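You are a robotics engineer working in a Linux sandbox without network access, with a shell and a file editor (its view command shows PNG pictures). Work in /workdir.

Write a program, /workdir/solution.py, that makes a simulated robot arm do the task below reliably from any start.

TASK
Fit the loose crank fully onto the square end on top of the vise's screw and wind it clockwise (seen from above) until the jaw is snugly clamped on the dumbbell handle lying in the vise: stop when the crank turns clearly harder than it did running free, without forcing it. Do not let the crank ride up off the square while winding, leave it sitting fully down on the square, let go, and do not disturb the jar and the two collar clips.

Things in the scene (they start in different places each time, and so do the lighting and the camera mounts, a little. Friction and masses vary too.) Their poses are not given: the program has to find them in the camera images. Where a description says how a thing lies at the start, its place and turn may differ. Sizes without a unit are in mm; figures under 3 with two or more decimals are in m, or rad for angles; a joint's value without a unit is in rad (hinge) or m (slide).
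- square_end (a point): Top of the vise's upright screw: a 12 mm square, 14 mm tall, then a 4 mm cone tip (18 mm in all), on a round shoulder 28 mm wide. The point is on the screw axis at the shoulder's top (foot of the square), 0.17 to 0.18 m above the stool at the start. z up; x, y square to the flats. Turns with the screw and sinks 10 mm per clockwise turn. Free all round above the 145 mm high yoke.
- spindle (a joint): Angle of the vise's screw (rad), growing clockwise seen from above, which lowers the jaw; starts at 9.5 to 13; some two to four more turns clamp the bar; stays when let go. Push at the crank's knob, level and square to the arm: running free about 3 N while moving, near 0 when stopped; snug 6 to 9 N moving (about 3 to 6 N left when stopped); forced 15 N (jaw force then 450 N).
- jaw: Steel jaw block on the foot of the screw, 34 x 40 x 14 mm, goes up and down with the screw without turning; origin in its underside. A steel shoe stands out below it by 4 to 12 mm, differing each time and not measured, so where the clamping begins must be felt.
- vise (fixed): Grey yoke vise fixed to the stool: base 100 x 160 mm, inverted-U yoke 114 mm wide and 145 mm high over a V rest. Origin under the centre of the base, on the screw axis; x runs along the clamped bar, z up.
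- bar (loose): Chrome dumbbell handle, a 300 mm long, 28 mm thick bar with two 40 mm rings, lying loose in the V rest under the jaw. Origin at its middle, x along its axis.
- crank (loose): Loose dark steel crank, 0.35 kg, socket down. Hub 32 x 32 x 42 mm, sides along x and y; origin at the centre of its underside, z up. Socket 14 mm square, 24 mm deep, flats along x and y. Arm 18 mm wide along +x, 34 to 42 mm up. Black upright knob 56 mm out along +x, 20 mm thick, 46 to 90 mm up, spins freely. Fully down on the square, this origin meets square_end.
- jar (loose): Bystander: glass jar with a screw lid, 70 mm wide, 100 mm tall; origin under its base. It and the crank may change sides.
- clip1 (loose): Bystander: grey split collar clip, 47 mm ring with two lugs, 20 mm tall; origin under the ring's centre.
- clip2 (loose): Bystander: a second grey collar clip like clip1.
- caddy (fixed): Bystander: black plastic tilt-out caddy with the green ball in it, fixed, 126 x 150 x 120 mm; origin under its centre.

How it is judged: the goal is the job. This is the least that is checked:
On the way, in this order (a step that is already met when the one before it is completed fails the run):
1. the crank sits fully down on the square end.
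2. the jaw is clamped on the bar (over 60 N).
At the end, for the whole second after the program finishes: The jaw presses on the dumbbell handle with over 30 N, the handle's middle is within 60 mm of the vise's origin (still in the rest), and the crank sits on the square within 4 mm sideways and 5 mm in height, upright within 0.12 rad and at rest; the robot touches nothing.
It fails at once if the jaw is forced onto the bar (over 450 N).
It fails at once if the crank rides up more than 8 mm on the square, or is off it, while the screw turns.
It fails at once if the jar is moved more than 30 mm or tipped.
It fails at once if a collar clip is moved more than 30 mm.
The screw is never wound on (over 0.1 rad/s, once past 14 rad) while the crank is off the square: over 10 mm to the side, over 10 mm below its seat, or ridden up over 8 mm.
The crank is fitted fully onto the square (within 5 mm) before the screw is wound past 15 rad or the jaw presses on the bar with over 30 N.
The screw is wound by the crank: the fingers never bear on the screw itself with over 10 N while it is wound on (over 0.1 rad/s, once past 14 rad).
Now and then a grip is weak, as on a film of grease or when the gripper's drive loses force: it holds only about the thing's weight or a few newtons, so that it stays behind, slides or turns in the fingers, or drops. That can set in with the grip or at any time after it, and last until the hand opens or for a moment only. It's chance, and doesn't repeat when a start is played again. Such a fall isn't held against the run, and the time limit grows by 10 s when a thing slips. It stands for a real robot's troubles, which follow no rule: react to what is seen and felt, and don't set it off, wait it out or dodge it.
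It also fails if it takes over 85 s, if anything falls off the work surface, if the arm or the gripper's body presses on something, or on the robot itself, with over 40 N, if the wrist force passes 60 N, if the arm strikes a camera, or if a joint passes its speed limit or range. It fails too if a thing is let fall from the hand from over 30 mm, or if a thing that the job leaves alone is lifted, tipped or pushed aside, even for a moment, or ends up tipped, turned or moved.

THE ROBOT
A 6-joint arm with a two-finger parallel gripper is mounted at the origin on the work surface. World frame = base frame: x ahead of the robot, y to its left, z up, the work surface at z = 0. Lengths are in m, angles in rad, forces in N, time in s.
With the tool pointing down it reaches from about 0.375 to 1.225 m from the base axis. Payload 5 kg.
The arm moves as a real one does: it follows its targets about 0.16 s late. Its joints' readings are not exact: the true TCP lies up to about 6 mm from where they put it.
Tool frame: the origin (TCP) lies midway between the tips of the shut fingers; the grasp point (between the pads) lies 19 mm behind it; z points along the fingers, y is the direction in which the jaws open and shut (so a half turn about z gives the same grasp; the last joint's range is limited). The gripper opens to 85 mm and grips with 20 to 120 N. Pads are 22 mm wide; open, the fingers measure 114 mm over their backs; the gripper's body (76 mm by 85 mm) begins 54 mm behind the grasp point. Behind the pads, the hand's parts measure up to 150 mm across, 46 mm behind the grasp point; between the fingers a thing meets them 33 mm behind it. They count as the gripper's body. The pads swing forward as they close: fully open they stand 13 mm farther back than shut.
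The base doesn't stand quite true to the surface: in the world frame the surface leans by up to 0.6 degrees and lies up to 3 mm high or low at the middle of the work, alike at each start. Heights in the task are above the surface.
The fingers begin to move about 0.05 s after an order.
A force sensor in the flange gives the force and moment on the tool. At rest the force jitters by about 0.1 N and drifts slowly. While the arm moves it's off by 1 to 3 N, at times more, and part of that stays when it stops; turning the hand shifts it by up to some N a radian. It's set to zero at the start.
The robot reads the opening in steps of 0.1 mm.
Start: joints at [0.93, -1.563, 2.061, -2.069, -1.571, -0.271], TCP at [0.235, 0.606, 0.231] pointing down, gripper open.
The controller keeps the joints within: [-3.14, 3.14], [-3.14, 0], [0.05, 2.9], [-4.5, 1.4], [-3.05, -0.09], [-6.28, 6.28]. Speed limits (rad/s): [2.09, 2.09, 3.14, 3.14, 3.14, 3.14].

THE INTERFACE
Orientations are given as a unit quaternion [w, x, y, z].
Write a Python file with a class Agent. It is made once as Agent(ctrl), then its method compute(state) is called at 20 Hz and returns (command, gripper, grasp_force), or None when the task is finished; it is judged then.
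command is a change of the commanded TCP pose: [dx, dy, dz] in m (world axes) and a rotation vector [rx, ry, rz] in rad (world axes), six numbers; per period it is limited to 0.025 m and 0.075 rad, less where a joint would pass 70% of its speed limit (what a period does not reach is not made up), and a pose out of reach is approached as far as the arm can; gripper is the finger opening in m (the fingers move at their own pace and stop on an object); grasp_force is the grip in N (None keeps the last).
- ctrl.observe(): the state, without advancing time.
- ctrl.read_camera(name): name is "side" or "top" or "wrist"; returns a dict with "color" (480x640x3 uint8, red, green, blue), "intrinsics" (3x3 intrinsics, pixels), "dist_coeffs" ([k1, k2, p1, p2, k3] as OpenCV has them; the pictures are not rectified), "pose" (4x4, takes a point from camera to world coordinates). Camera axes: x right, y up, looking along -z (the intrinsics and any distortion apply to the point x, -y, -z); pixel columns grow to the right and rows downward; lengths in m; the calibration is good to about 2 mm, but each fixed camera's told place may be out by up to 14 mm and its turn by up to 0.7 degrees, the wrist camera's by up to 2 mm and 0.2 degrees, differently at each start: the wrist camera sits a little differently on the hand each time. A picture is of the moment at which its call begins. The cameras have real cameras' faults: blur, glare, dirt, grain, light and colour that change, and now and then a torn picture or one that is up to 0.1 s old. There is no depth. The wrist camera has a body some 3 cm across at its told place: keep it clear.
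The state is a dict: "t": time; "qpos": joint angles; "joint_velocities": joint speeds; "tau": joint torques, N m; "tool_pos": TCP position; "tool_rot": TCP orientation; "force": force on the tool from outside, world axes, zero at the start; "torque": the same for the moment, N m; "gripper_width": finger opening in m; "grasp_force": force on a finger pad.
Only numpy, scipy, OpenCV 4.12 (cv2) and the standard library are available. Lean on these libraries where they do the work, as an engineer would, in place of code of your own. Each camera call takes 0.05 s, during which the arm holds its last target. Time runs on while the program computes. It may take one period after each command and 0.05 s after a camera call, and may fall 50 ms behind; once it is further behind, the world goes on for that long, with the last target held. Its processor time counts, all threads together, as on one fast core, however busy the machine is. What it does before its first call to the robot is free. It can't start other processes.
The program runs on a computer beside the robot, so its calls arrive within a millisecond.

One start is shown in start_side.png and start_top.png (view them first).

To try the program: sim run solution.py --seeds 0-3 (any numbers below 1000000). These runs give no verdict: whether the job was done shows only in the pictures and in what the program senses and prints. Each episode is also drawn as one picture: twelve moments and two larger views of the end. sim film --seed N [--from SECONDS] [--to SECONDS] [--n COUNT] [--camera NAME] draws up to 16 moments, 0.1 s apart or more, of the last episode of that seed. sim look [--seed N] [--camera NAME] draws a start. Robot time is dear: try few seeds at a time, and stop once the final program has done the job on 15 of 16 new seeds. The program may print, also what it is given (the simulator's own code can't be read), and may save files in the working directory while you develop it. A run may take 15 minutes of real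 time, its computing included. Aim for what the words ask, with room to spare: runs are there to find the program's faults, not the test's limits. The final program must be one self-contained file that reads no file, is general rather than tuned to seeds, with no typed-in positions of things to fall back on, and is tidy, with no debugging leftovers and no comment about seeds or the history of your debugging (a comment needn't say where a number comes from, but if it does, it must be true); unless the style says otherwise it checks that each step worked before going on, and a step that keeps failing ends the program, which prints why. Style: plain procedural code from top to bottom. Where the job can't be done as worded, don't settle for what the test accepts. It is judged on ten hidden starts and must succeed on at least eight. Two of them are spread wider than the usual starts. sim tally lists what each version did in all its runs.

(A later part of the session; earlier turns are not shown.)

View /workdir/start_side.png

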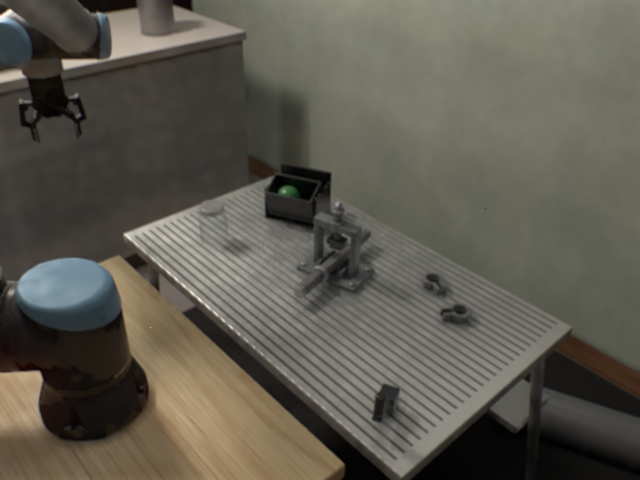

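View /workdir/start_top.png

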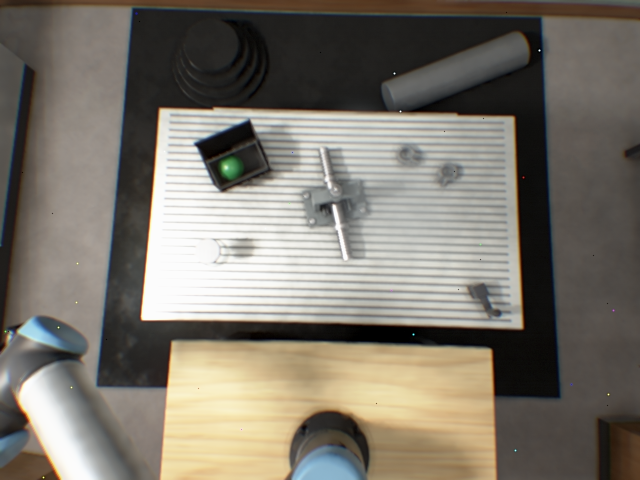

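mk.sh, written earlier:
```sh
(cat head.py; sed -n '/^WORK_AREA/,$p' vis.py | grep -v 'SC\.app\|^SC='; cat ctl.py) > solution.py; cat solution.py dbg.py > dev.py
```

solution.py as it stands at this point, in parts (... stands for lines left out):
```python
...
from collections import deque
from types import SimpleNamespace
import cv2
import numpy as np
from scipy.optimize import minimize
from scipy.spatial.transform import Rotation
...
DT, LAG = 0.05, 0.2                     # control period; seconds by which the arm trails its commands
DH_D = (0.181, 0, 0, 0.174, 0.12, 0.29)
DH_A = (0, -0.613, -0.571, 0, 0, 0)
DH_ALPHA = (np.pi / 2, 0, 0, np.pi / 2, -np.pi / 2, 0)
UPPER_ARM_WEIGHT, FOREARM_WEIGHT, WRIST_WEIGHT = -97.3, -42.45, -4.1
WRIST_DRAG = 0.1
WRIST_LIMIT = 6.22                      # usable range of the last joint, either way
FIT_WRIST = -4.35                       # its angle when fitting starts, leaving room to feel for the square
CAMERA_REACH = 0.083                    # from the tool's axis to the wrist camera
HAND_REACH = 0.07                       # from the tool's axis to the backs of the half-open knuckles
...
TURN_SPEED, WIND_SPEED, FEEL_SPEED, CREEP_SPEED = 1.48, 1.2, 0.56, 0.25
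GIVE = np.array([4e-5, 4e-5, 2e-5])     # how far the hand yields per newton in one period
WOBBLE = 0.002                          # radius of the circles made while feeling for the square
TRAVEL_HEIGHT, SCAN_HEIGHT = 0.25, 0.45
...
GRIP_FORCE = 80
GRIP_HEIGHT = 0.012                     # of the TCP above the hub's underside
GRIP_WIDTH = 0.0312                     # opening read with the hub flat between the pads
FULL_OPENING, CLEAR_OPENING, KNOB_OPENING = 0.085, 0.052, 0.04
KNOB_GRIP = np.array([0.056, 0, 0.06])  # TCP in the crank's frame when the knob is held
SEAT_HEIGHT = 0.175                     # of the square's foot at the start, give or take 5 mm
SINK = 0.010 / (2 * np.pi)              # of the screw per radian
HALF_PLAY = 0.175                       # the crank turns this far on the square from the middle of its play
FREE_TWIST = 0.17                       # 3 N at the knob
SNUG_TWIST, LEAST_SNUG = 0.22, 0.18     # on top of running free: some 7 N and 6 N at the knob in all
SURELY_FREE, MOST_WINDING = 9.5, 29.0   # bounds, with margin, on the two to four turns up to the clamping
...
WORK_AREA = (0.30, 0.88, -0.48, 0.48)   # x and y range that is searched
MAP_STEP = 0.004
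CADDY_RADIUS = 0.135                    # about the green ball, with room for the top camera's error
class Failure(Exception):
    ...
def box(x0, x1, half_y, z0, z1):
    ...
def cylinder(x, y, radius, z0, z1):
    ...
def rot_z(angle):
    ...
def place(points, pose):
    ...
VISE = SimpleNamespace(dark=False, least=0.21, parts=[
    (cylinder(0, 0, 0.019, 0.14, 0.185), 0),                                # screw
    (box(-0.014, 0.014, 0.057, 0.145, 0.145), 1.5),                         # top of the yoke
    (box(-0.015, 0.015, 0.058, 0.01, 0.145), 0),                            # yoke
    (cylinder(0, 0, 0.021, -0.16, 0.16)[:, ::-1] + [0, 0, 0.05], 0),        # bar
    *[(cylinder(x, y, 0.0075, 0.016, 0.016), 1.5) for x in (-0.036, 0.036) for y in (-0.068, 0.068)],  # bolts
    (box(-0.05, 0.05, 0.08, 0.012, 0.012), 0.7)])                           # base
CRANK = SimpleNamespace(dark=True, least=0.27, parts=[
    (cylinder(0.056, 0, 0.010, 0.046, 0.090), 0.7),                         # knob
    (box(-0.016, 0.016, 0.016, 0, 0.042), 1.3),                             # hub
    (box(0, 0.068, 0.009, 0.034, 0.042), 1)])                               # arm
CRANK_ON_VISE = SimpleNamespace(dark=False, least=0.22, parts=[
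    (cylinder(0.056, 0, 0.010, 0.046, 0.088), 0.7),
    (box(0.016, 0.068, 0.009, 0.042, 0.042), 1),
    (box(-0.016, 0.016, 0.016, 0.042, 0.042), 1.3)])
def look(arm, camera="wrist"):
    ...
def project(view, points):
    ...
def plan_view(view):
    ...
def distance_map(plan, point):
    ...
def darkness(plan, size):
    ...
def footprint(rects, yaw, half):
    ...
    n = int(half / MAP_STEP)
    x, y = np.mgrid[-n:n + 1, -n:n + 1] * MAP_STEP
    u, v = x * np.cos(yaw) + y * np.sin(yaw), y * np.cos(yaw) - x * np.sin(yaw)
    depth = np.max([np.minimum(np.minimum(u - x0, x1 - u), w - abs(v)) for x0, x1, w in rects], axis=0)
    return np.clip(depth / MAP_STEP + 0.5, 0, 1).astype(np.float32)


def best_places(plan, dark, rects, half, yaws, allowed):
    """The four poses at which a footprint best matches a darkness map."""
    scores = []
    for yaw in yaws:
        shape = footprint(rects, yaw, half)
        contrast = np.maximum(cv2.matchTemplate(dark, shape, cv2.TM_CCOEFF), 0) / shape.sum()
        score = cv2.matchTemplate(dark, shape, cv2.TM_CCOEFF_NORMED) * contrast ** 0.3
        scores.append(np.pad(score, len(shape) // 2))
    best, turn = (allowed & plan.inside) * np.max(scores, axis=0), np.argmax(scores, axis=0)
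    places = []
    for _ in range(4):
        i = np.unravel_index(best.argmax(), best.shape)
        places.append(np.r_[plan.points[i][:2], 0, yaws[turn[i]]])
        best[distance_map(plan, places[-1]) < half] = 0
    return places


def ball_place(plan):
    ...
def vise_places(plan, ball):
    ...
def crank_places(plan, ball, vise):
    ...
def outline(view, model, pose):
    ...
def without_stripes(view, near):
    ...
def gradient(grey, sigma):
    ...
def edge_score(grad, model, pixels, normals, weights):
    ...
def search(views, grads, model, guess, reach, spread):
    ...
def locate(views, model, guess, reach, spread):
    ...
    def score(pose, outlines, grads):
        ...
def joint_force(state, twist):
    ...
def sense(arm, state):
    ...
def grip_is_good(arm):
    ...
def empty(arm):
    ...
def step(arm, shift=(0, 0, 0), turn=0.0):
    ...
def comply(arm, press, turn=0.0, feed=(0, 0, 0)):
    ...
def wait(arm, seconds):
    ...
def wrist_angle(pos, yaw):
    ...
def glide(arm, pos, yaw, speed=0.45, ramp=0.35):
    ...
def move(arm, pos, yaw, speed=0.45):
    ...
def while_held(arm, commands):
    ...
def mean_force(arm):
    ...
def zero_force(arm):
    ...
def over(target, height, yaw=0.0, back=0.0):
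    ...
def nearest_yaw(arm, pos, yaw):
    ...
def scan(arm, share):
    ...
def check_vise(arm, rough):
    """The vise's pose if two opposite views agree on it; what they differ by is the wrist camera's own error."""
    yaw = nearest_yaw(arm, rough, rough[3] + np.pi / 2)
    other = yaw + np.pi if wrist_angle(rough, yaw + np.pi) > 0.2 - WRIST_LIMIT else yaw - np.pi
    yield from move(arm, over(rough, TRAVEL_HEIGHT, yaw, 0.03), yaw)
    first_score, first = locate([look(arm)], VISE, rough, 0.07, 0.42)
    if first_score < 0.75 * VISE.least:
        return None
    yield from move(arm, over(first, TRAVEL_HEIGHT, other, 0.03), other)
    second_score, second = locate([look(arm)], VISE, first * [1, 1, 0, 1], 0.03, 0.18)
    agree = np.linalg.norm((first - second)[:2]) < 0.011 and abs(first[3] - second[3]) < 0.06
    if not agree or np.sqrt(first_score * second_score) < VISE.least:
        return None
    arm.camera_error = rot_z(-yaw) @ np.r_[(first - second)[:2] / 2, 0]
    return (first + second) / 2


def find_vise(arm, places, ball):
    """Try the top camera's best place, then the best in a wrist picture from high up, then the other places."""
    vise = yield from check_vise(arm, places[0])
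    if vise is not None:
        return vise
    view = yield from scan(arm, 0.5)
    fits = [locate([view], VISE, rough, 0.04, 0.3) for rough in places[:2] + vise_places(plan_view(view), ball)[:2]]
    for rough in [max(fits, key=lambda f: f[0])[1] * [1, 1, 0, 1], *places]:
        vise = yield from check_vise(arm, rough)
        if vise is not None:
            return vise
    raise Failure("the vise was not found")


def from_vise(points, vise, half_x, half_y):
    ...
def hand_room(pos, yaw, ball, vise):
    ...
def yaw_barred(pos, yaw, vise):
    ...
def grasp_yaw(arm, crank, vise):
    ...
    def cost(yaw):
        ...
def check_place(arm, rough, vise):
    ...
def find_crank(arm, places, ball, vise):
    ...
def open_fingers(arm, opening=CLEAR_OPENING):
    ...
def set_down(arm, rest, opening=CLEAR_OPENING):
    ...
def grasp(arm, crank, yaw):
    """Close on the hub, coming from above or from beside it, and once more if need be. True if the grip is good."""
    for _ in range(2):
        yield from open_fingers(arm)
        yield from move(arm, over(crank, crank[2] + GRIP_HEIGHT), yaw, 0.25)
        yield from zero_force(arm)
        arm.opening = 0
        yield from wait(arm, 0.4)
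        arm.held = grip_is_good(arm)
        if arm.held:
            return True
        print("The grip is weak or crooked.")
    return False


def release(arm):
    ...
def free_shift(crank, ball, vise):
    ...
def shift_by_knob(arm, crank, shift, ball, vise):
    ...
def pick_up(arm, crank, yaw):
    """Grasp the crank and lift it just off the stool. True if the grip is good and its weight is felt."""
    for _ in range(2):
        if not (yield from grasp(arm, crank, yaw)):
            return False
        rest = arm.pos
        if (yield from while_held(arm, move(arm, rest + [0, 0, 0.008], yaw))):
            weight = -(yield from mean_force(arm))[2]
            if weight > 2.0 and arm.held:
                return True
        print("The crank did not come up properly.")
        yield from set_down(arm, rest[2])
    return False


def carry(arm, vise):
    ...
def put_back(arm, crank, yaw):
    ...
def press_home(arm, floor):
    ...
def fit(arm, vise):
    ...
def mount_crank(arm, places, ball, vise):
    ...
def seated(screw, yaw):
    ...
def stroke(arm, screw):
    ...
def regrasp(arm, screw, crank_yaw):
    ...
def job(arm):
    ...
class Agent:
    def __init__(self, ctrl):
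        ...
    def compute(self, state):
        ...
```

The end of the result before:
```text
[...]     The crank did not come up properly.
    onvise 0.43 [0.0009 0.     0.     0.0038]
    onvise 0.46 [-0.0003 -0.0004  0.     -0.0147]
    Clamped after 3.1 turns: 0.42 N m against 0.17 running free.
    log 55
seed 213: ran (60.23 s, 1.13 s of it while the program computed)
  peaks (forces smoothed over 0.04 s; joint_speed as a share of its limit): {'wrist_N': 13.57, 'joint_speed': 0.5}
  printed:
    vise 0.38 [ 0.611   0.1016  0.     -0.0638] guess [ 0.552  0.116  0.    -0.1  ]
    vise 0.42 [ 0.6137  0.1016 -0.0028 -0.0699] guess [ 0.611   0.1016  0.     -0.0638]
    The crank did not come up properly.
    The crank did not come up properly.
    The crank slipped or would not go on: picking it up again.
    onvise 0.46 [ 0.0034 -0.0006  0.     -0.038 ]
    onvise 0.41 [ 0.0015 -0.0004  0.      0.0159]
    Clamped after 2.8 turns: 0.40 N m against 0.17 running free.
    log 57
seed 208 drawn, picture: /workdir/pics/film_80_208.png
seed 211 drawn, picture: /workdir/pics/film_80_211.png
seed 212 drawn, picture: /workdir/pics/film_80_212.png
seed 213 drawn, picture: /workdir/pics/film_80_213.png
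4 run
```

```bash
cd /workdir && cat > t13.py <<'E'
import pickle,sys,numpy as np
np.set_printoptions(precision=4,suppress=True,linewidth=150)
L,F=pickle.load(open(f'd/r{sys.argv[1]}.pkl','rb'))
for i,l in enumerate(L):
    if 'pick_up' in l['tag'] and ('grasp/' not in l['tag'] or 'wait' in l['tag']) and i%2==0: print('%.2f'%l['t'],l['tag'][12:],'z%.4f w%.4f g%.0f'%(l['tool_pos'][2],l['gripper_width'],l['grasp_force']),l['W'].round(1),l['force'].round(1))
E
python t13.py 57; echo; python t13.py 55
```

View /workdir/pics/film_80_213.png

```text
10.58 pick_up/grasp/wait z0.0106 w0.0520 g0 [-0.  -0.   0.1] [ 2.1 -4.   0.3]
10.68 pick_up/grasp/wait z0.0106 w0.0387 g0 [-0.1  0.  -0. ] [ 2.1 -4.2  0.1]
10.78 pick_up/grasp/wait z0.0108 w0.0311 g80 [-0.1  0.5  4.5] [ 2.6 -4.   1.6]
10.88 pick_up/grasp/wait z0.0108 w0.0311 g80 [0.3 0.2 3.2] [ 2.4 -4.2  3.4]
10.98 pick_up/while_held z0.0108 w0.0311 g81 [0.5 0.4 2.5] [ 2.2 -4.   3.3]
11.08 pick_up/set_down z0.0109 w0.0313 g58 [ 1.4  0.7 -6.3] [ 1.8 -4.2 -2.4]
11.18 pick_up/set_down z0.0117 w0.0315 g51 [-1.9 -0.9  2. ] [ 1.5 -4.3 -2.6]
11.28 pick_up/set_down/open_fingers/wait z0.0117 w0.0315 g50 [-2.  -0.9  3.2] [ 1.1 -4.4  1.7]
11.38 pick_up/set_down/open_fingers/wait z0.0111 w0.0373 g0 [ 0.6  0.3 -1.7] [ 2.  -4.2 -0.1]
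11.48 pick_up/set_down/open_fingers/wait z0.0106 w0.0512 g0 [ 0.3  0.1 -0.9] [ 2.3 -4.1 -0.3]
12.58 pick_up/grasp/wait z0.0106 w0.0520 g0 [-0. -0.  0.] [ 2.3 -4.  -0.1]
12.68 pick_up/grasp/wait z0.0106 w0.0387 g0 [ 0. -0. -0.] [ 2.1 -4.  -0.4]
12.78 pick_up/grasp/wait z0.0108 w0.0311 g80 [0.1 0.6 4.5] [ 2.9 -4.1  1.2]
12.88 pick_up/grasp/wait z0.0108 w0.0311 g80 [0.3 0.1 3.4] [ 2.1 -4.   3. ]
12.98 pick_up/while_held z0.0108 w0.0311 g80 [0.6 0.2 2.8] [ 2.2 -4.2  3.1]
13.08 pick_up/while_held z0.0109 w0.0311 g80 [ 1.6  0.8 -6. ] [ 1.9 -4.4 -3.1]
13.18 pick_up/set_down z0.0119 w0.0315 g43 [ 0.8  0.4 -6.2] [ 1.6 -4.6 -3.3]
13.28 pick_up/set_down z0.0137 w0.0309 g84 [-2.  -0.9  3.5] [ 2.1 -3.8 -2.9]
13.38 pick_up/set_down z0.0139 w0.0309 g84 [-1.2 -0.6 -0. ] [ 2.2 -3.5 -3.4]
13.48 pick_up/set_down z0.0132 w0.0309 g85 [-2.9 -1.   8. ] [ 0.4 -4.4  8. ]
13.58 pick_up/set_down/open_fingers/wait z0.0131 w0.0309 g86 [1.3 1.  5.3] [ 0.8 -4.4  9.5]
13.68 pick_up/set_down/open_fingers/wait z0.0132 w0.0442 g0 [-0.7 -0.3  0.9] [ 1.8 -4.   0.1]
13.78 pick_up/set_down/open_fingers/wait z0.0135 w0.0520 g0 [-0.2 -0.1  0.6] [ 1.9 -3.8 -0.6]
18.88 pick_up/grasp/wait z0.0106 w0.0520 g0 [0. 0. 0.] [ 1.7 -4.9  0.4]
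18.98 pick_up/grasp/wait z0.0106 w0.0461 g0 [-0.  0.  0.] [ 1.9 -4.7  0.6]
19.07 pick_up/grasp/wait z0.0106 w0.0316 g38 [-1.3 -3.1  0.8] [-8.4 -6.1 38. ]
19.18 pick_up/grasp/wait z0.0108 w0.0311 g80 [0.5 0.2 3.4] [ 2.  -4.5  3.7]
19.27 pick_up/while_held z0.0108 w0.0311 g80 [0.4 0.2 3.3] [ 2.2 -4.5  3.9]
19.38 pick_up/while_held z0.0109 w0.0311 g80 [ 1.7  0.8 -0.9] [ 2.4 -4.3  1.4]
19.48 pick_up/while_held z0.0112 w0.0311 g80 [ 1.   0.5 -7.5] [ 2.2 -4.5 -3.1]
19.57 pick_up/while_held z0.0128 w0.0311 g80 [ 0.5  0.3 -4.7] [ 2.2 -4.8 -2.8]
19.68 pick_up/while_held z0.0149 w0.0311 g80 [-0.  0. -3.] [ 2.1 -4.4 -2.1]
19.77 pick_up/while_held z0.0169 w0.0311 g80 [-1.2 -0.6  0. ] [ 1.7 -4.6 -2.4]
19.88 pick_up/while_held z0.0180 w0.0311 g80 [-0.9 -0.4 -0.8] [ 2.1 -4.1 -2.8]
19.98 pick_up/mean_force z0.0183 w0.0311 g80 [-0.2 -0.1 -2.5] [ 2.5 -4.3 -2.9]
20.07 pick_up/mean_force z0.0184 w0.0311 g80 [-0. -0. -3.] [ 2.6 -4.6 -2.5]
20.18 pick_up/mean_force z0.0184 w0.0311 g80 [-0.1  0.  -3.1] [ 2.5 -4.5 -2.8]

11.22 pick_up/grasp/wait z0.0084 w0.0520 g0 [-0.  -0.1 -0. ] [-3.  -0.6  0. ]
11.32 pick_up/grasp/wait z0.0084 w0.0387 g0 [ 0.  -0.1  0. ] [-3.2 -0.5 -0.4]
11.42 pick_up/grasp/wait z0.0086 w0.0311 g80 [0.5 0.5 3.7] [-2.9 -0.7  4. ]
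11.52 pick_up/grasp/wait z0.0086 w0.0311 g80 [ 0.2 -0.2  3.5] [-3.1 -0.9  2.8]
11.62 pick_up/while_held z0.0086 w0.0311 g80 [ 0.4 -0.6  2.4] [-2.5 -0.8  2.4]
11.72 pick_up/set_down z0.0086 w0.0316 g31 [ 0.1 -0.4 -4.5] [-3.2 -0.4 -3.8]
11.82 pick_up/set_down/open_fingers/wait z0.0088 w0.0317 g30 [-1.9  1.5  3.5] [-4.3  0.4  1.2]
11.92 pick_up/set_down/open_fingers/wait z0.0086 w0.0450 g0 [ 0.3 -0.4 -1. ] [-3.5 -0.4 -0.8]
12.02 pick_up/set_down/open_fingers/wait z0.0084 w0.0520 g0 [ 0.1 -0.2 -0.4] [-3.4 -0.2 -0.6]
13.02 pick_up/grasp/wait z0.0084 w0.0520 g0 [0. 0. 0.] [-3.5 -0.3 -0.4]
13.12 pick_up/grasp/wait z0.0084 w0.0461 g0 [-0.  0. -0.] [-3.5 -0.1 -1. ]
13.22 pick_up/grasp/wait z0.0084 w0.0316 g38 [-0.8  0.3  1.4] [-7.9  7.7 34.6]
13.32 pick_up/grasp/wait z0.0086 w0.0311 g80 [ 0.4 -0.2  3.5] [-3.1 -0.2  3.5]
13.42 pick_up/while_held z0.0086 w0.0311 g80 [ 0.3 -0.1  3.7] [-3.1 -0.   3.2]
13.52 pick_up/while_held z0.0087 w0.0311 g80 [ 1.6 -1.7 -2.3] [-2.8 -0.6 -0.1]
13.62 pick_up/while_held z0.0091 w0.0311 g79 [ 1.3 -1.2 -9.5] [-3.6 -0.3 -4. ]
13.72 pick_up/while_held z0.0107 w0.0311 g79 [ 0.6 -0.6 -5.8] [-2.6 -0.7 -4. ]
13.82 pick_up/while_held z0.0128 w0.0311 g79 [-0.1  0.1 -3.5] [-3.2  0.1 -4. ]
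13.92 pick_up/while_held z0.0148 w0.0311 g79 [-1.4  1.4  0.9] [-3.3  0.1 -3.3]
14.02 pick_up/while_held z0.0158 w0.0311 g79 [-1.   0.9 -0.4] [-3.5 -0.6 -3.6]
14.12 pick_up/mean_force z0.0162 w0.0311 g79 [-0.3  0.3 -2.6] [-3.4 -0.4 -3.8]
14.22 pick_up/mean_force z0.0162 w0.0311 g79 [-0.1  0.1 -3.4] [-3.4 -0.4 -4.3]
14.32 pick_up/mean_force z0.0162 w0.0311 g79 [-0.   0.  -3.6] [-3.3 -0.7 -3.8]
```

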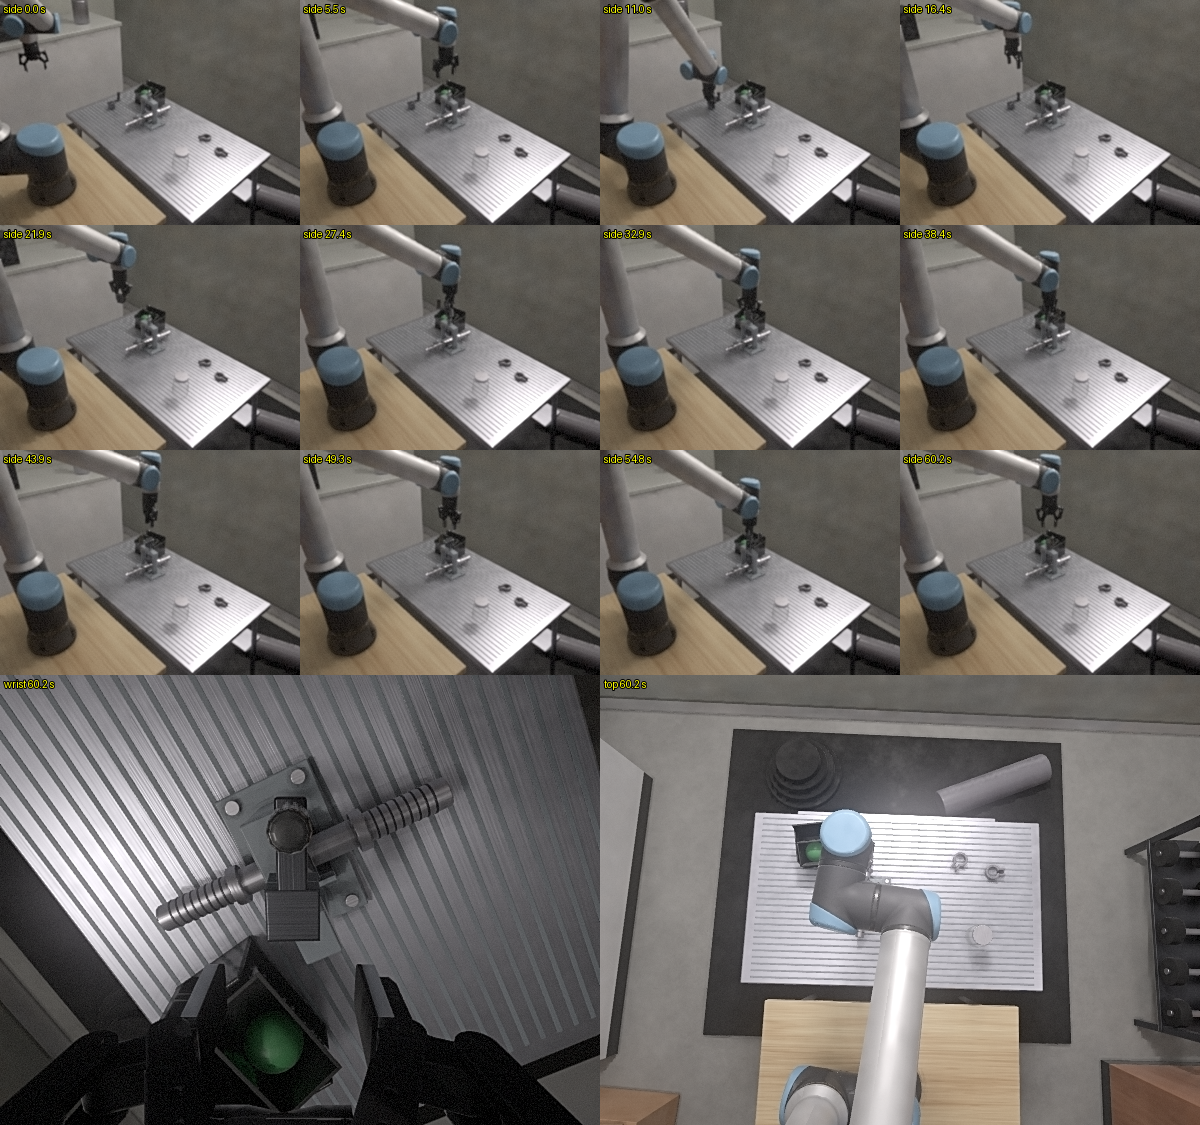

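```bash
cd /workdir && python - <<'E'
s=open('solution.py').read()
s=s.replace('''    vise = yield from check_vise(arm, places[0])
    if vise is not None:
        return vise
    view''','''    for _ in range(2):
        vise = yield from check_vise(arm, places[0])
        if vise is not None:
            return vise
    view''')
s=s.replace("[1] * [1, 1, 0, 1], *places]:","[1] * [1, 1, 0, 1], *places[1:]]:")
s=s.replace("VISE, rough, 0.07, 0.42)","VISE, rough, 0.08, 0.42)")
s=s.replace("def best_places(plan, dark, rects","def best_places(plan, marks, rects").replace("matchTemplate(dark,","matchTemplate(marks,").replace("best matches a darkness map.","best matches a map of marks.")
open('solution.py','w').write(s)
E
awk 'length>120' solution.py; python -m pyflakes solution.py 2>&1 | head -3; sed -n '/^def scan/,/^def from_vise/p' solution.py; sim run solution.py --seeds 400-407 2>&1 | tail -70
```

```text
def scan(arm, share):
    """A wrist picture from high up, the given share of the way across the work area."""
    x0, x1, y0, y1 = WORK_AREA
    pos = np.array([(x0 + x1) / 2, y0 + share * (y1 - y0), SCAN_HEIGHT])
    yield from move(arm, pos, nearest_yaw(arm, pos, np.pi / 2))
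    return look(arm)


def check_vise(arm, rough):
    """The vise's pose if two opposite views agree on it; what they differ by is the wrist camera's own error."""
    yaw = nearest_yaw(arm, rough, rough[3] + np.pi / 2)
    other = yaw + np.pi if wrist_angle(rough, yaw + np.pi) > 0.2 - WRIST_LIMIT else yaw - np.pi
    yield from move(arm, over(rough, TRAVEL_HEIGHT, yaw, 0.03), yaw)
    first_score, first = locate([look(arm)], VISE, rough, 0.08, 0.42)
    if first_score < 0.75 * VISE.least:
        return None
    yield from move(arm, over(first, TRAVEL_HEIGHT, other, 0.03), other)
    second_score, second = locate([look(arm)], VISE, first * [1, 1, 0, 1], 0.03, 0.18)
    agree = np.linalg.norm((first - second)[:2]) < 0.011 and abs(first[3] - second[3]) < 0.06
    if not agree or np.sqrt(first_score * second_score) < VISE.least:
        return None
    arm.camera_error = rot_z(-yaw) @ np.r_[(first - second)[:2] / 2, 0]
    return (first + second) / 2


def find_vise(arm, places, ball):
    """Try the top camera's best place, then the best in a wrist picture from high up, then the other places."""
    for _ in range(2):
        vise = yield from check_vise(arm, places[0])
        if vise is not None:
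            return vise
    view = yield from scan(arm, 0.5)
    fits = [locate([view], VISE, rough, 0.04, 0.3) for rough in places[:2] + vise_places(plan_view(view), ball)[:2]]
    for rough in [max(fits, key=lambda f: f[0])[1] * [1, 1, 0, 1], *places[1:]]:
        vise = yield from check_vise(arm, rough)
        if vise is not None:
            return vise
    raise Failure("the vise was not found")


def from_vise(points, vise, half_x, half_y):
seed 400: ran (47.75 s, 0.85 s of it while the program computed)
  peaks (forces smoothed over 0.04 s; joint_speed as a share of its limit): {'wrist_N': 14.42, 'joint_speed': 0.47}
  printed:
    Clamped after 2.5 turns: 0.40 N m against 0.16 running free.
seed 401: ran (50.38 s, 0.82 s of it while the program computed)
  peaks (forces smoothed over 0.04 s; joint_speed as a share of its limit): {'wrist_N': 13.91, 'joint_speed': 0.47}
  printed:
    The crank did not come up properly.
    Clamped after 2.2 turns: 0.42 N m against 0.17 running free.
seed 402: ran (54.42 s, 1.32 s of it while the program computed)
  peaks (forces smoothed over 0.04 s; joint_speed as a share of its limit): {'wrist_N': 15.34, 'joint_speed': 0.57}
  printed:
    Clamped after 2.5 turns: 0.39 N m against 0.16 running free.
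seed 403: ran (49.18 s, 0.82 s of it while the program computed)
  peaks (forces smoothed over 0.04 s; joint_speed as a share of its limit): {'wrist_N': 14.47, 'joint_speed': 0.47}
  printed:
    Clamped after 2.4 turns: 0.40 N m against 0.16 running free.
seed 404: ran (53.88 s, 0.92 s of it while the program computed)
  peaks (forces smoothed over 0.04 s; joint_speed as a share of its limit): {'wrist_N': 17.05, 'joint_speed': 0.49}
  printed:
    Clamped after 3.2 turns: 0.41 N m against 0.16 running free.
seed 405: ran (54.66 s, 1.11 s of it while the program computed)
  peaks (forces smoothed over 0.04 s; joint_speed as a share of its limit): {'wrist_N': 14.8, 'joint_speed': 0.47}
  printed:
    The crank did not come up properly.
    Clamped after 2.7 turns: 0.42 N m against 0.16 running free.
seed 406: ran (53.27 s, 1.17 s of it while the program computed)
  peaks (forces smoothed over 0.04 s; joint_speed as a share of its limit): {'wrist_N': 15.49, 'joint_speed': 0.63}
  printed:
    Clamped after 2.8 turns: 0.43 N m against 0.16 running free.
seed 407: ran (55.14 s, 0.99 s of it while the program computed)
  peaks (forces smoothed over 0.04 s; joint_speed as a share of its limit): {'wrist_N': 14.9, 'joint_speed': 0.47}
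  printed:
    Clamped after 3.2 turns: 0.41 N m against 0.16 running free.
seed 400 drawn, picture: /workdir/pics/film_88_400.png
seed 401 drawn, picture: /workdir/pics/film_88_401.png
seed 402 drawn, picture: /workdir/pics/film_88_402.png
seed 403 drawn, picture: /workdir/pics/film_88_403.png
seed 404 drawn, picture: /workdir/pics/film_88_404.png
seed 405 drawn, picture: /workdir/pics/film_88_405.png
seed 406 drawn, picture: /workdir/pics/film_88_406.png
seed 407 drawn, picture: /workdir/pics/film_88_407.png
8 run
```

```bash
cd /workdir && sim run solution.py --seeds 408-415 2>&1 | tail -70; python - <<'E'
import cv2,glob,numpy as np
ims=[]
for s in range(400,416):
    f=sorted(glob.glob(f'pics/film_*_{s}.png'))[-1];im=cv2.imread(f)
    w=cv2.resize(im[675:,:600],(400,300));sd=cv2.resize(im[450+40:675-35,900+70:1200-30],(400,300))
    t=np.hstack([w,sd]);cv2.putText(t,str(s),(5,290),0,.8,(0,255,255),2);ims.append(t)
for k in (0,1):cv2.imwrite(f'e{k}.png',np.vstack([np.hstack(ims[8*k+2*i:8*k+2*i+2]) for i in range(4)]))
E
sim tally | tail -4
```

```text
seed 408: ran (50.75 s, 0.9 s of it while the program computed)
  peaks (forces smoothed over 0.04 s; joint_speed as a share of its limit): {'wrist_N': 13.91, 'joint_speed': 0.47}
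  printed:
    Clamped after 2.6 turns: 0.37 N m against 0.16 running free.
seed 409: ran (59.58 s, 1.12 s of it while the program computed)
  peaks (forces smoothed over 0.04 s; joint_speed as a share of its limit): {'wrist_N': 14.48, 'joint_speed': 0.51}
  printed:
    Clamped after 2.8 turns: 0.43 N m against 0.16 running free.
seed 410: ran (52.58 s, 0.93 s of it while the program computed)
  peaks (forces smoothed over 0.04 s; joint_speed as a share of its limit): {'wrist_N': 15.12, 'joint_speed': 0.47}
  printed:
    The grip gave way while winding.
    Clamped after 2.5 turns: 0.42 N m against 0.17 running free.
seed 411: ran (52.11 s, 0.91 s of it while the program computed)
  peaks (forces smoothed over 0.04 s; joint_speed as a share of its limit): {'wrist_N': 14.71, 'joint_speed': 0.47}
  printed:
    Clamped after 3.2 turns: 0.40 N m against 0.16 running free.
seed 412: ran (49.27 s, 0.87 s of it while the program computed)
  peaks (forces smoothed over 0.04 s; joint_speed as a share of its limit): {'wrist_N': 16.49, 'joint_speed': 0.53}
  printed:
    Clamped after 3.1 turns: 0.30 N m against 0.16 running free.
seed 413: ran (48.14 s, 0.99 s of it while the program computed)
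  peaks (forces smoothed over 0.04 s; joint_speed as a share of its limit): {'wrist_N': 17.03, 'joint_speed': 0.48}
  printed:
    Clamped after 2.4 turns: 0.43 N m against 0.16 running free.
seed 414: ran (64.75 s, 0.9 s of it while the program computed)
  peaks (forces smoothed over 0.04 s; joint_speed as a share of its limit): {'wrist_N': 15.57, 'joint_speed': 0.5}
  printed:
    Clamped after 3.3 turns: 0.41 N m against 0.16 running free.
seed 415: ran (53.22 s, 0.87 s of it while the program computed)
  peaks (forces smoothed over 0.04 s; joint_speed as a share of its limit): {'wrist_N': 13.9, 'joint_speed': 0.5}
  printed:
    Clamped after 3.1 turns: 0.41 N m against 0.16 running free.
seed 408 drawn, picture: /workdir/pics/film_96_408.png
seed 409 drawn, picture: /workdir/pics/film_96_409.png
seed 410 drawn, picture: /workdir/pics/film_96_410.png
seed 411 drawn, picture: /workdir/pics/film_96_411.png
seed 412 drawn, picture: /workdir/pics/film_96_412.png
seed 413 drawn, picture: /workdir/pics/film_96_413.png
seed 414 drawn, picture: /workdir/pics/film_96_414.png
seed 415 drawn, picture: /workdir/pics/film_96_415.png
8 run
version 15, solution.py: 16 runs, on seeds 200-215; peak wrist force 20 N, highest fall 0 mm, largest shift of a thing to be left alone 0 mm
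version 16, c.py: 7 runs, on seeds 200,205,207-208,211-213; peak wrist force 2 N, highest fall 0 mm, largest shift of a thing to be left alone 0 mm
version 17, dev.py: 4 runs, on seeds 208,211-213; peak wrist force 15 N, highest fall 0 mm, largest shift of a thing to be left alone 0 mm
version 18, solution.py as it stands: 16 runs, on seeds 400-415; peak wrist force 17 N, highest fall 0 mm, largest shift of a thing to be left alone 0 mm
```

View /workdir/e0.png

View /workdir/e1.png

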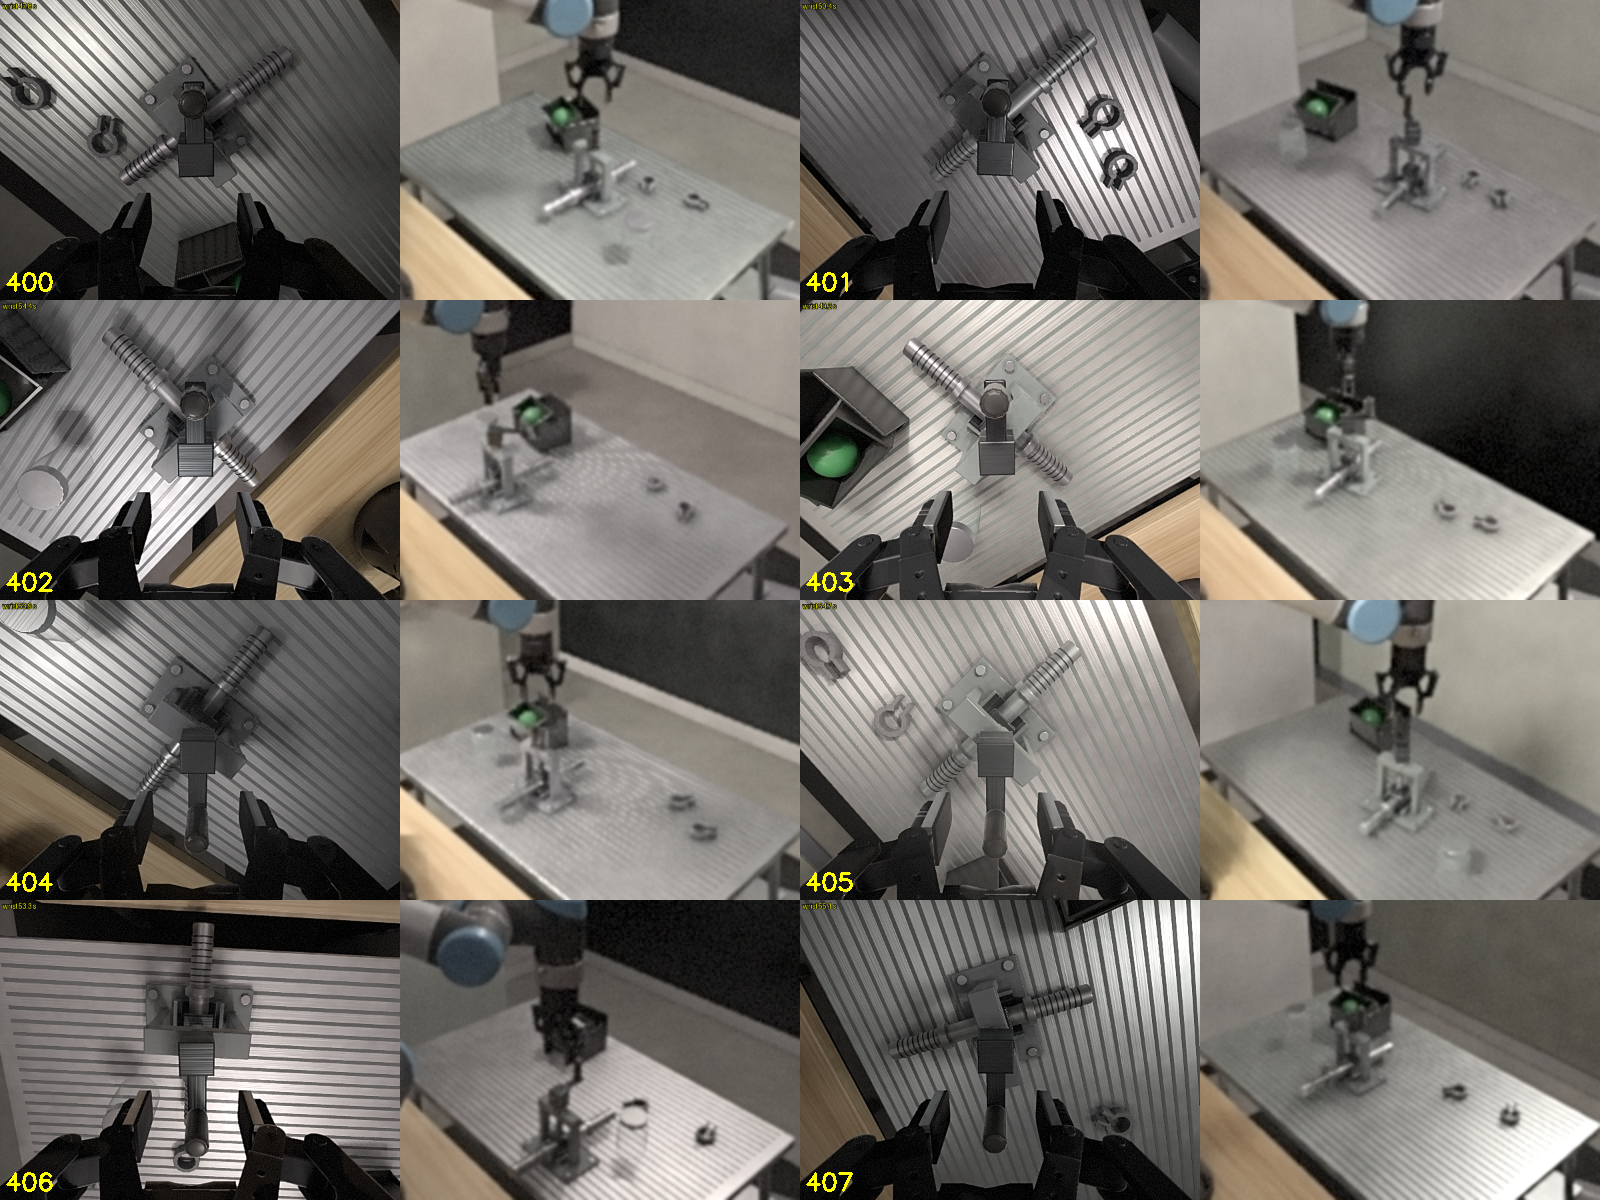

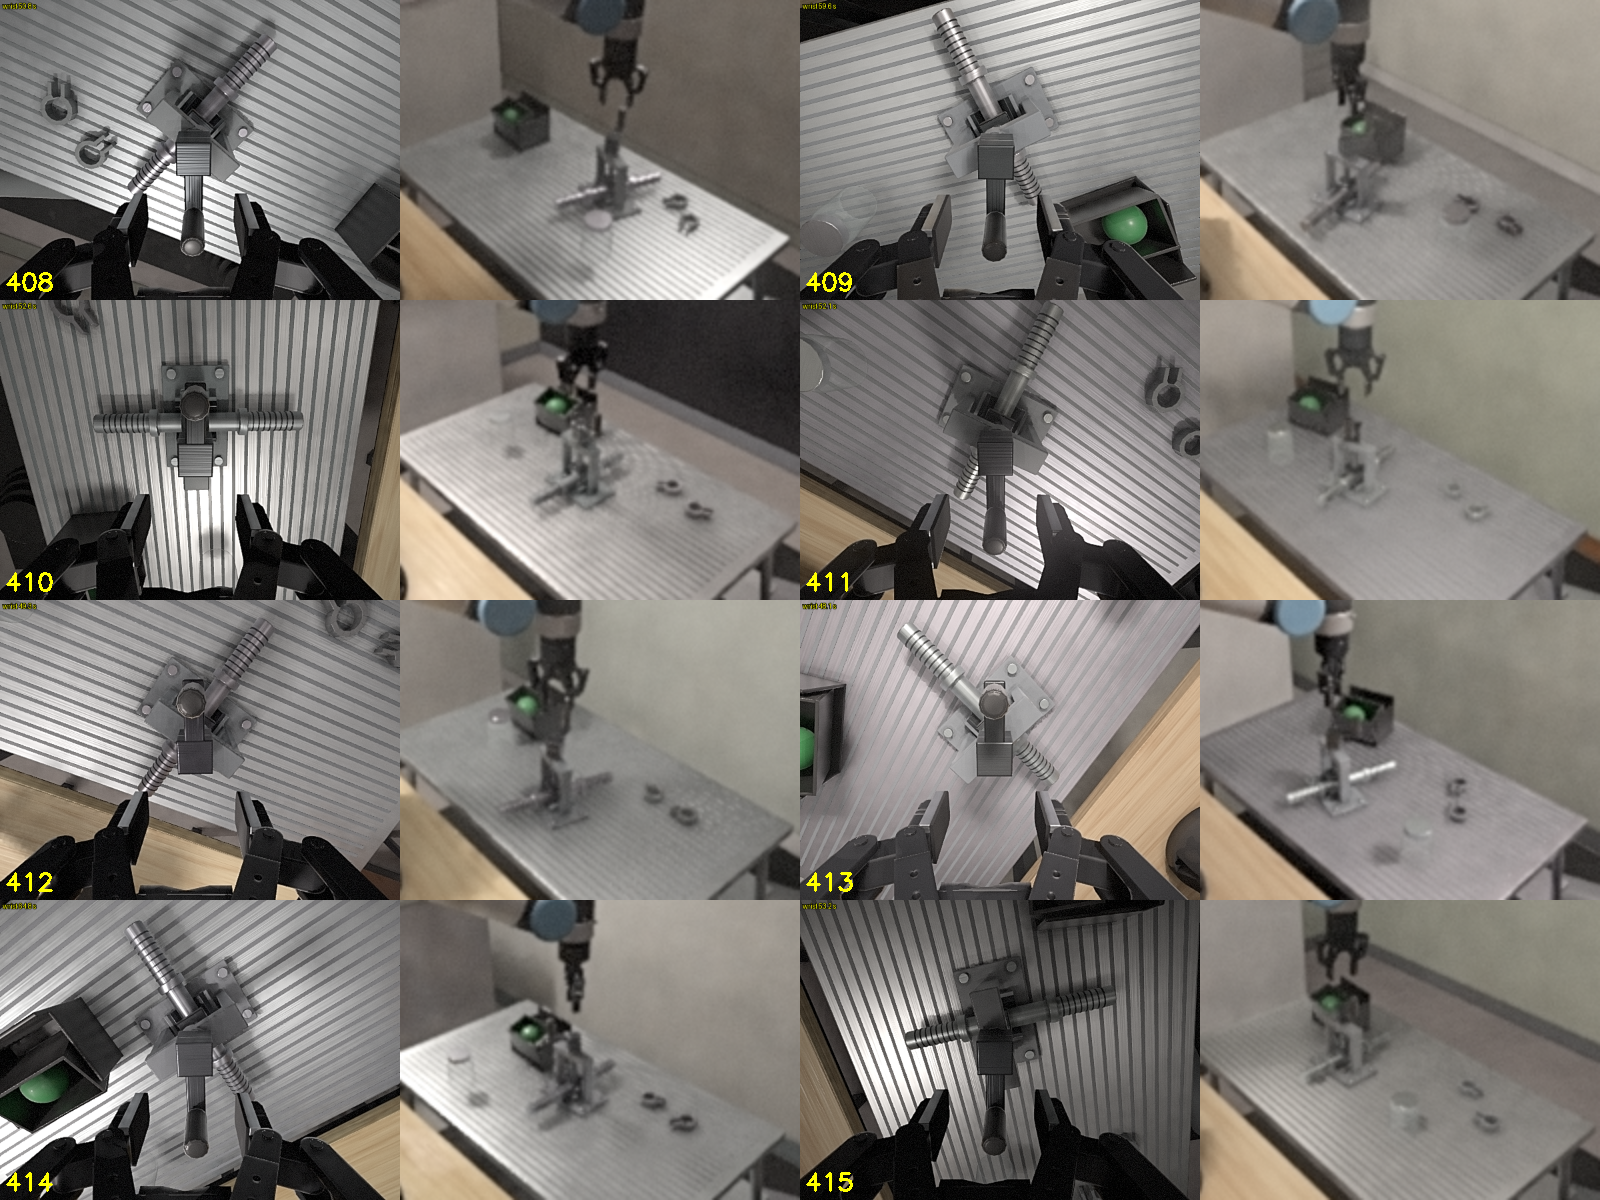

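```bash
cd /workdir && sh mk.sh && sim run dev.py --seeds 412 2>&1 | tail -12; python - <<'E'
import pickle,glob,numpy as np
k=max(int(f[3:-4]) for f in glob.glob('d/r*.pkl') if f[3:-4].isdigit())
L,F=pickle.load(open(f'd/r{k}.pkl','rb'))
idx=[i for i,l in enumerate(L) if l['tag'].startswith('stroke')]
for i in idx[-60:]:
    l=L[i];print('%.2f q6 %.3f v %.2f tw %.3f Tz %.3f tau6 %.3f g %.0f'%(l['t'],l['qpos'][5],l['joint_velocities'][5],l['tw'],l['torque'][2],l['tau'][5],l['grasp_force']))
E
```

```text
seed 412: ran (49.98 s, 0.98 s of it while the program computed)
  peaks (forces smoothed over 0.04 s; joint_speed as a share of its limit): {'wrist_N': 16.85, 'joint_speed': 0.53}
  printed:
    vise 0.35 [ 0.4795 -0.0616  0.0041 -0.2341] guess [ 0.476 -0.056  0.    -0.2  ]
    vise 0.35 [ 0.4837 -0.066   0.0012 -0.232 ] guess [ 0.4795 -0.0616  0.     -0.2341]
    onvise 0.55 [ 0.0005 -0.0001  0.      0.0028]
    onvise 0.44 [0.0002 0.0003 0.     0.0109]
    Clamped after 3.1 turns: 0.39 N m against 0.16 running free.
    log 58
seed 412 drawn, picture: /workdir/pics/film_97_412.png
1 run
43.88 q6 3.605 v 1.19 tw 0.161 Tz 0.139 tau6 0.294 g 80
43.93 q6 3.665 v 1.19 tw 0.155 Tz 0.120 tau6 0.261 g 80
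43.98 q6 3.725 v 1.19 tw 0.162 Tz 0.154 tau6 0.299 g 80
44.03 q6 3.785 v 1.19 tw 0.166 Tz 0.134 tau6 0.258 g 80
44.08 q6 3.845 v 1.19 tw 0.153 Tz 0.136 tau6 0.268 g 80
44.13 q6 3.905 v 1.19 tw 0.158 Tz 0.152 tau6 0.263 g 80
44.18 q6 3.965 v 1.19 tw 0.166 Tz 0.166 tau6 0.275 g 80
44.23 q6 4.025 v 1.20 tw 0.154 Tz 0.122 tau6 0.286 g 80
44.28 q6 4.085 v 1.19 tw 0.155 Tz 0.159 tau6 0.283 g 80
44.33 q6 4.145 v 1.19 tw 0.168 Tz 0.151 tau6 0.287 g 80
44.38 q6 4.205 v 1.20 tw 0.159 Tz 0.138 tau6 0.276 g 80
44.43 q6 4.265 v 1.19 tw 0.163 Tz 0.166 tau6 0.274 g 80
44.48 q6 4.325 v 1.19 tw 0.170 Tz 0.164 tau6 0.274 g 80
44.53 q6 4.385 v 1.19 tw 0.151 Tz 0.131 tau6 0.262 g 80
44.58 q6 4.445 v 1.19 tw 0.148 Tz 0.156 tau6 0.275 g 80
44.63 q6 4.505 v 1.19 tw 0.154 Tz 0.137 tau6 0.285 g 80
44.68 q6 4.565 v 1.19 tw 0.149 Tz 0.134 tau6 0.283 g 80
44.73 q6 4.625 v 1.19 tw 0.158 Tz 0.150 tau6 0.282 g 80
44.78 q6 4.685 v 1.19 tw 0.169 Tz 0.162 tau6 0.276 g 80
44.83 q6 4.745 v 1.19 tw 0.162 Tz 0.144 tau6 0.272 g 80
44.88 q6 4.805 v 1.19 tw 0.147 Tz 0.125 tau6 0.275 g 80
44.93 q6 4.865 v 1.19 tw 0.148 Tz 0.140 tau6 0.275 g 80
44.98 q6 4.925 v 1.19 tw 0.150 Tz 0.126 tau6 0.272 g 80
45.03 q6 4.985 v 1.19 tw 0.155 Tz 0.154 tau6 0.270 g 80
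45.08 q6 5.045 v 1.19 tw 0.166 Tz 0.150 tau6 0.295 g 80
45.13 q6 5.105 v 1.19 tw 0.148 Tz 0.112 tau6 0.254 g 80
45.18 q6 5.165 v 1.19 tw 0.139 Tz 0.129 tau6 0.269 g 80
45.23 q6 5.225 v 1.19 tw 0.145 Tz 0.122 tau6 0.264 g 80
45.28 q6 5.285 v 1.19 tw 0.160 Tz 0.166 tau6 0.280 g 80
45.33 q6 5.345 v 1.19 tw 0.180 Tz 0.159 tau6 0.327 g 80
45.38 q6 5.405 v 1.19 tw 0.203 Tz 0.201 tau6 0.345 g 80
45.43 q6 5.465 v 1.19 tw 0.257 Tz 0.267 tau6 0.401 g 80
45.48 q6 5.525 v 1.14 tw 0.297 Tz 0.285 tau6 -3.660 g 80
45.53 q6 5.567 v 0.47 tw 0.316 Tz 0.304 tau6 -8.285 g 80
45.58 q6 5.578 v 0.07 tw 0.327 Tz 0.308 tau6 -2.301 g 80
45.63 q6 5.579 v -0.02 tw 0.339 Tz 0.329 tau6 0.047 g 80
45.68 q6 5.578 v -0.01 tw 0.333 Tz 0.296 tau6 0.610 g 80
45.73 q6 5.578 v 0.03 tw 0.337 Tz 0.336 tau6 1.281 g 80
45.78 q6 5.582 v 0.11 tw 0.360 Tz 0.341 tau6 1.330 g 80
45.83 q6 5.589 v 0.17 tw 0.365 Tz 0.347 tau6 1.009 g 80
45.88 q6 5.599 v 0.20 tw 0.371 Tz 0.352 tau6 0.762 g 80
45.93 q6 5.610 v 0.23 tw 0.365 Tz 0.336 tau6 0.638 g 80
45.98 q6 5.621 v 0.24 tw 0.368 Tz 0.359 tau6 0.520 g 80
46.03 q6 5.633 v 0.25 tw 0.391 Tz 0.381 tau6 0.500 g 80
46.08 q6 5.645 v 0.24 tw 0.400 Tz 0.378 tau6 0.062 g 80
46.13 q6 5.656 v 0.17 tw 0.399 Tz 0.379 tau6 -0.603 g 80
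46.18 q6 5.662 v 0.10 tw 0.397 Tz 0.374 tau6 -0.297 g 80
46.23 q6 5.666 v 0.05 tw 0.396 Tz 0.377 tau6 0.012 g 80
46.28 q6 5.668 v 0.03 tw 0.393 Tz 0.368 tau6 0.201 g 80
46.33 q6 5.669 v 0.01 tw 0.398 Tz 0.386 tau6 -0.542 g 80
46.38 q6 5.666 v -0.14 tw 0.345 Tz 0.261 tau6 -1.932 g 80
46.43 q6 5.655 v -0.29 tw 0.195 Tz 0.087 tau6 -1.439 g 80
46.48 q6 5.638 v -0.38 tw 0.096 Tz 0.062 tau6 -0.842 g 80
46.53 q6 5.617 v -0.44 tw 0.061 Tz 0.017 tau6 -0.457 g 80
46.58 q6 5.594 v -0.46 tw 0.032 Tz 0.004 tau6 -0.269 g 80
46.63 q6 5.571 v -0.48 tw 0.019 Tz -0.008 tau6 -0.182 g 80
46.68 q6 5.546 v -0.48 tw -0.014 Tz -0.063 tau6 0.728 g 80
46.73 q6 5.526 v -0.34 tw -0.033 Tz -0.046 tau6 2.077 g 80
46.78 q6 5.512 v -0.20 tw -0.027 Tz -0.051 tau6 1.456 g 80
46.83 q6 5.505 v -0.11 tw -0.023 Tz -0.036 tau6 0.847 g 80
```

```bash
cd /workdir && grep -n -i -E "seed|debug|open\(|pickle|TODO" solution.py; wc -l solution.py; python - <<'E'
import ast,re
s=open('solution.py').read();t=ast.parse(s)
names=[n.name for n in t.body if isinstance(n,ast.FunctionDef)]+[x.id for n in t.body if isinstance(n,ast.Assign) for x in ast.walk(n.targets[0]) if isinstance(x,ast.Name)]
print('unused:',[n for n in names if len(re.findall(r'\b'+n+r'\b',s))<2])
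E
sim tally
```

```text
852 solution.py
unused: []
versions 1-7: 29 runs
version 8, dev.py: 4 runs, on seeds 19,21,25,68; peak wrist force 17 N, highest fall 0 mm, largest shift of a thing to be left alone 0 mm
version 9, dev.py: 4 runs, on seeds 21,29,68,100; peak wrist force 14 N, highest fall 0 mm, largest shift of a thing to be left alone 0 mm
version 10, dev.py: 4 runs, on seeds 21,29,101-102; peak wrist force 17 N, highest fall 0 mm, largest shift of a thing to be left alone 0 mm
version 11, c.py: 2 runs, on seeds 1,101; peak wrist force 15 N, highest fall 0 mm, largest shift of a thing to be left alone 0 mm
version 12, dev.py: 8 runs, on seeds 103-110; peak wrist force 44 N, highest fall 0 mm, largest shift of a thing to be left alone 0 mm
version 13, c.py: 1 runs, on seeds 104; peak wrist force 18 N, highest fall 0 mm, largest shift of a thing to be left alone 0 mm
version 14, c2.py: 1 runs, on seeds 108; peak wrist force 15 N, highest fall 0 mm, largest shift of a thing to be left alone 0 mm
version 15, solution.py: 16 runs, on seeds 200-215; peak wrist force 20 N, highest fall 0 mm, largest shift of a thing to be left alone 0 mm
version 16, c.py: 7 runs, on seeds 200,205,207-208,211-213; peak wrist force 2 N, highest fall 0 mm, largest shift of a thing to be left alone 0 mm
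version 17, dev.py: 4 runs, on seeds 208,211-213; peak wrist force 15 N, highest fall 0 mm, largest shift of a thing to be left alone 0 mm
version 18, solution.py as it stands: 16 runs, on seeds 400-415; peak wrist force 17 N, highest fall 0 mm, largest shift of a thing to be left alone 0 mm
version 19, dev.py: 1 runs, on seeds 412; peak wrist force 17 N, highest fall 0 mm, largest shift of a thing to be left alone 0 mm
```

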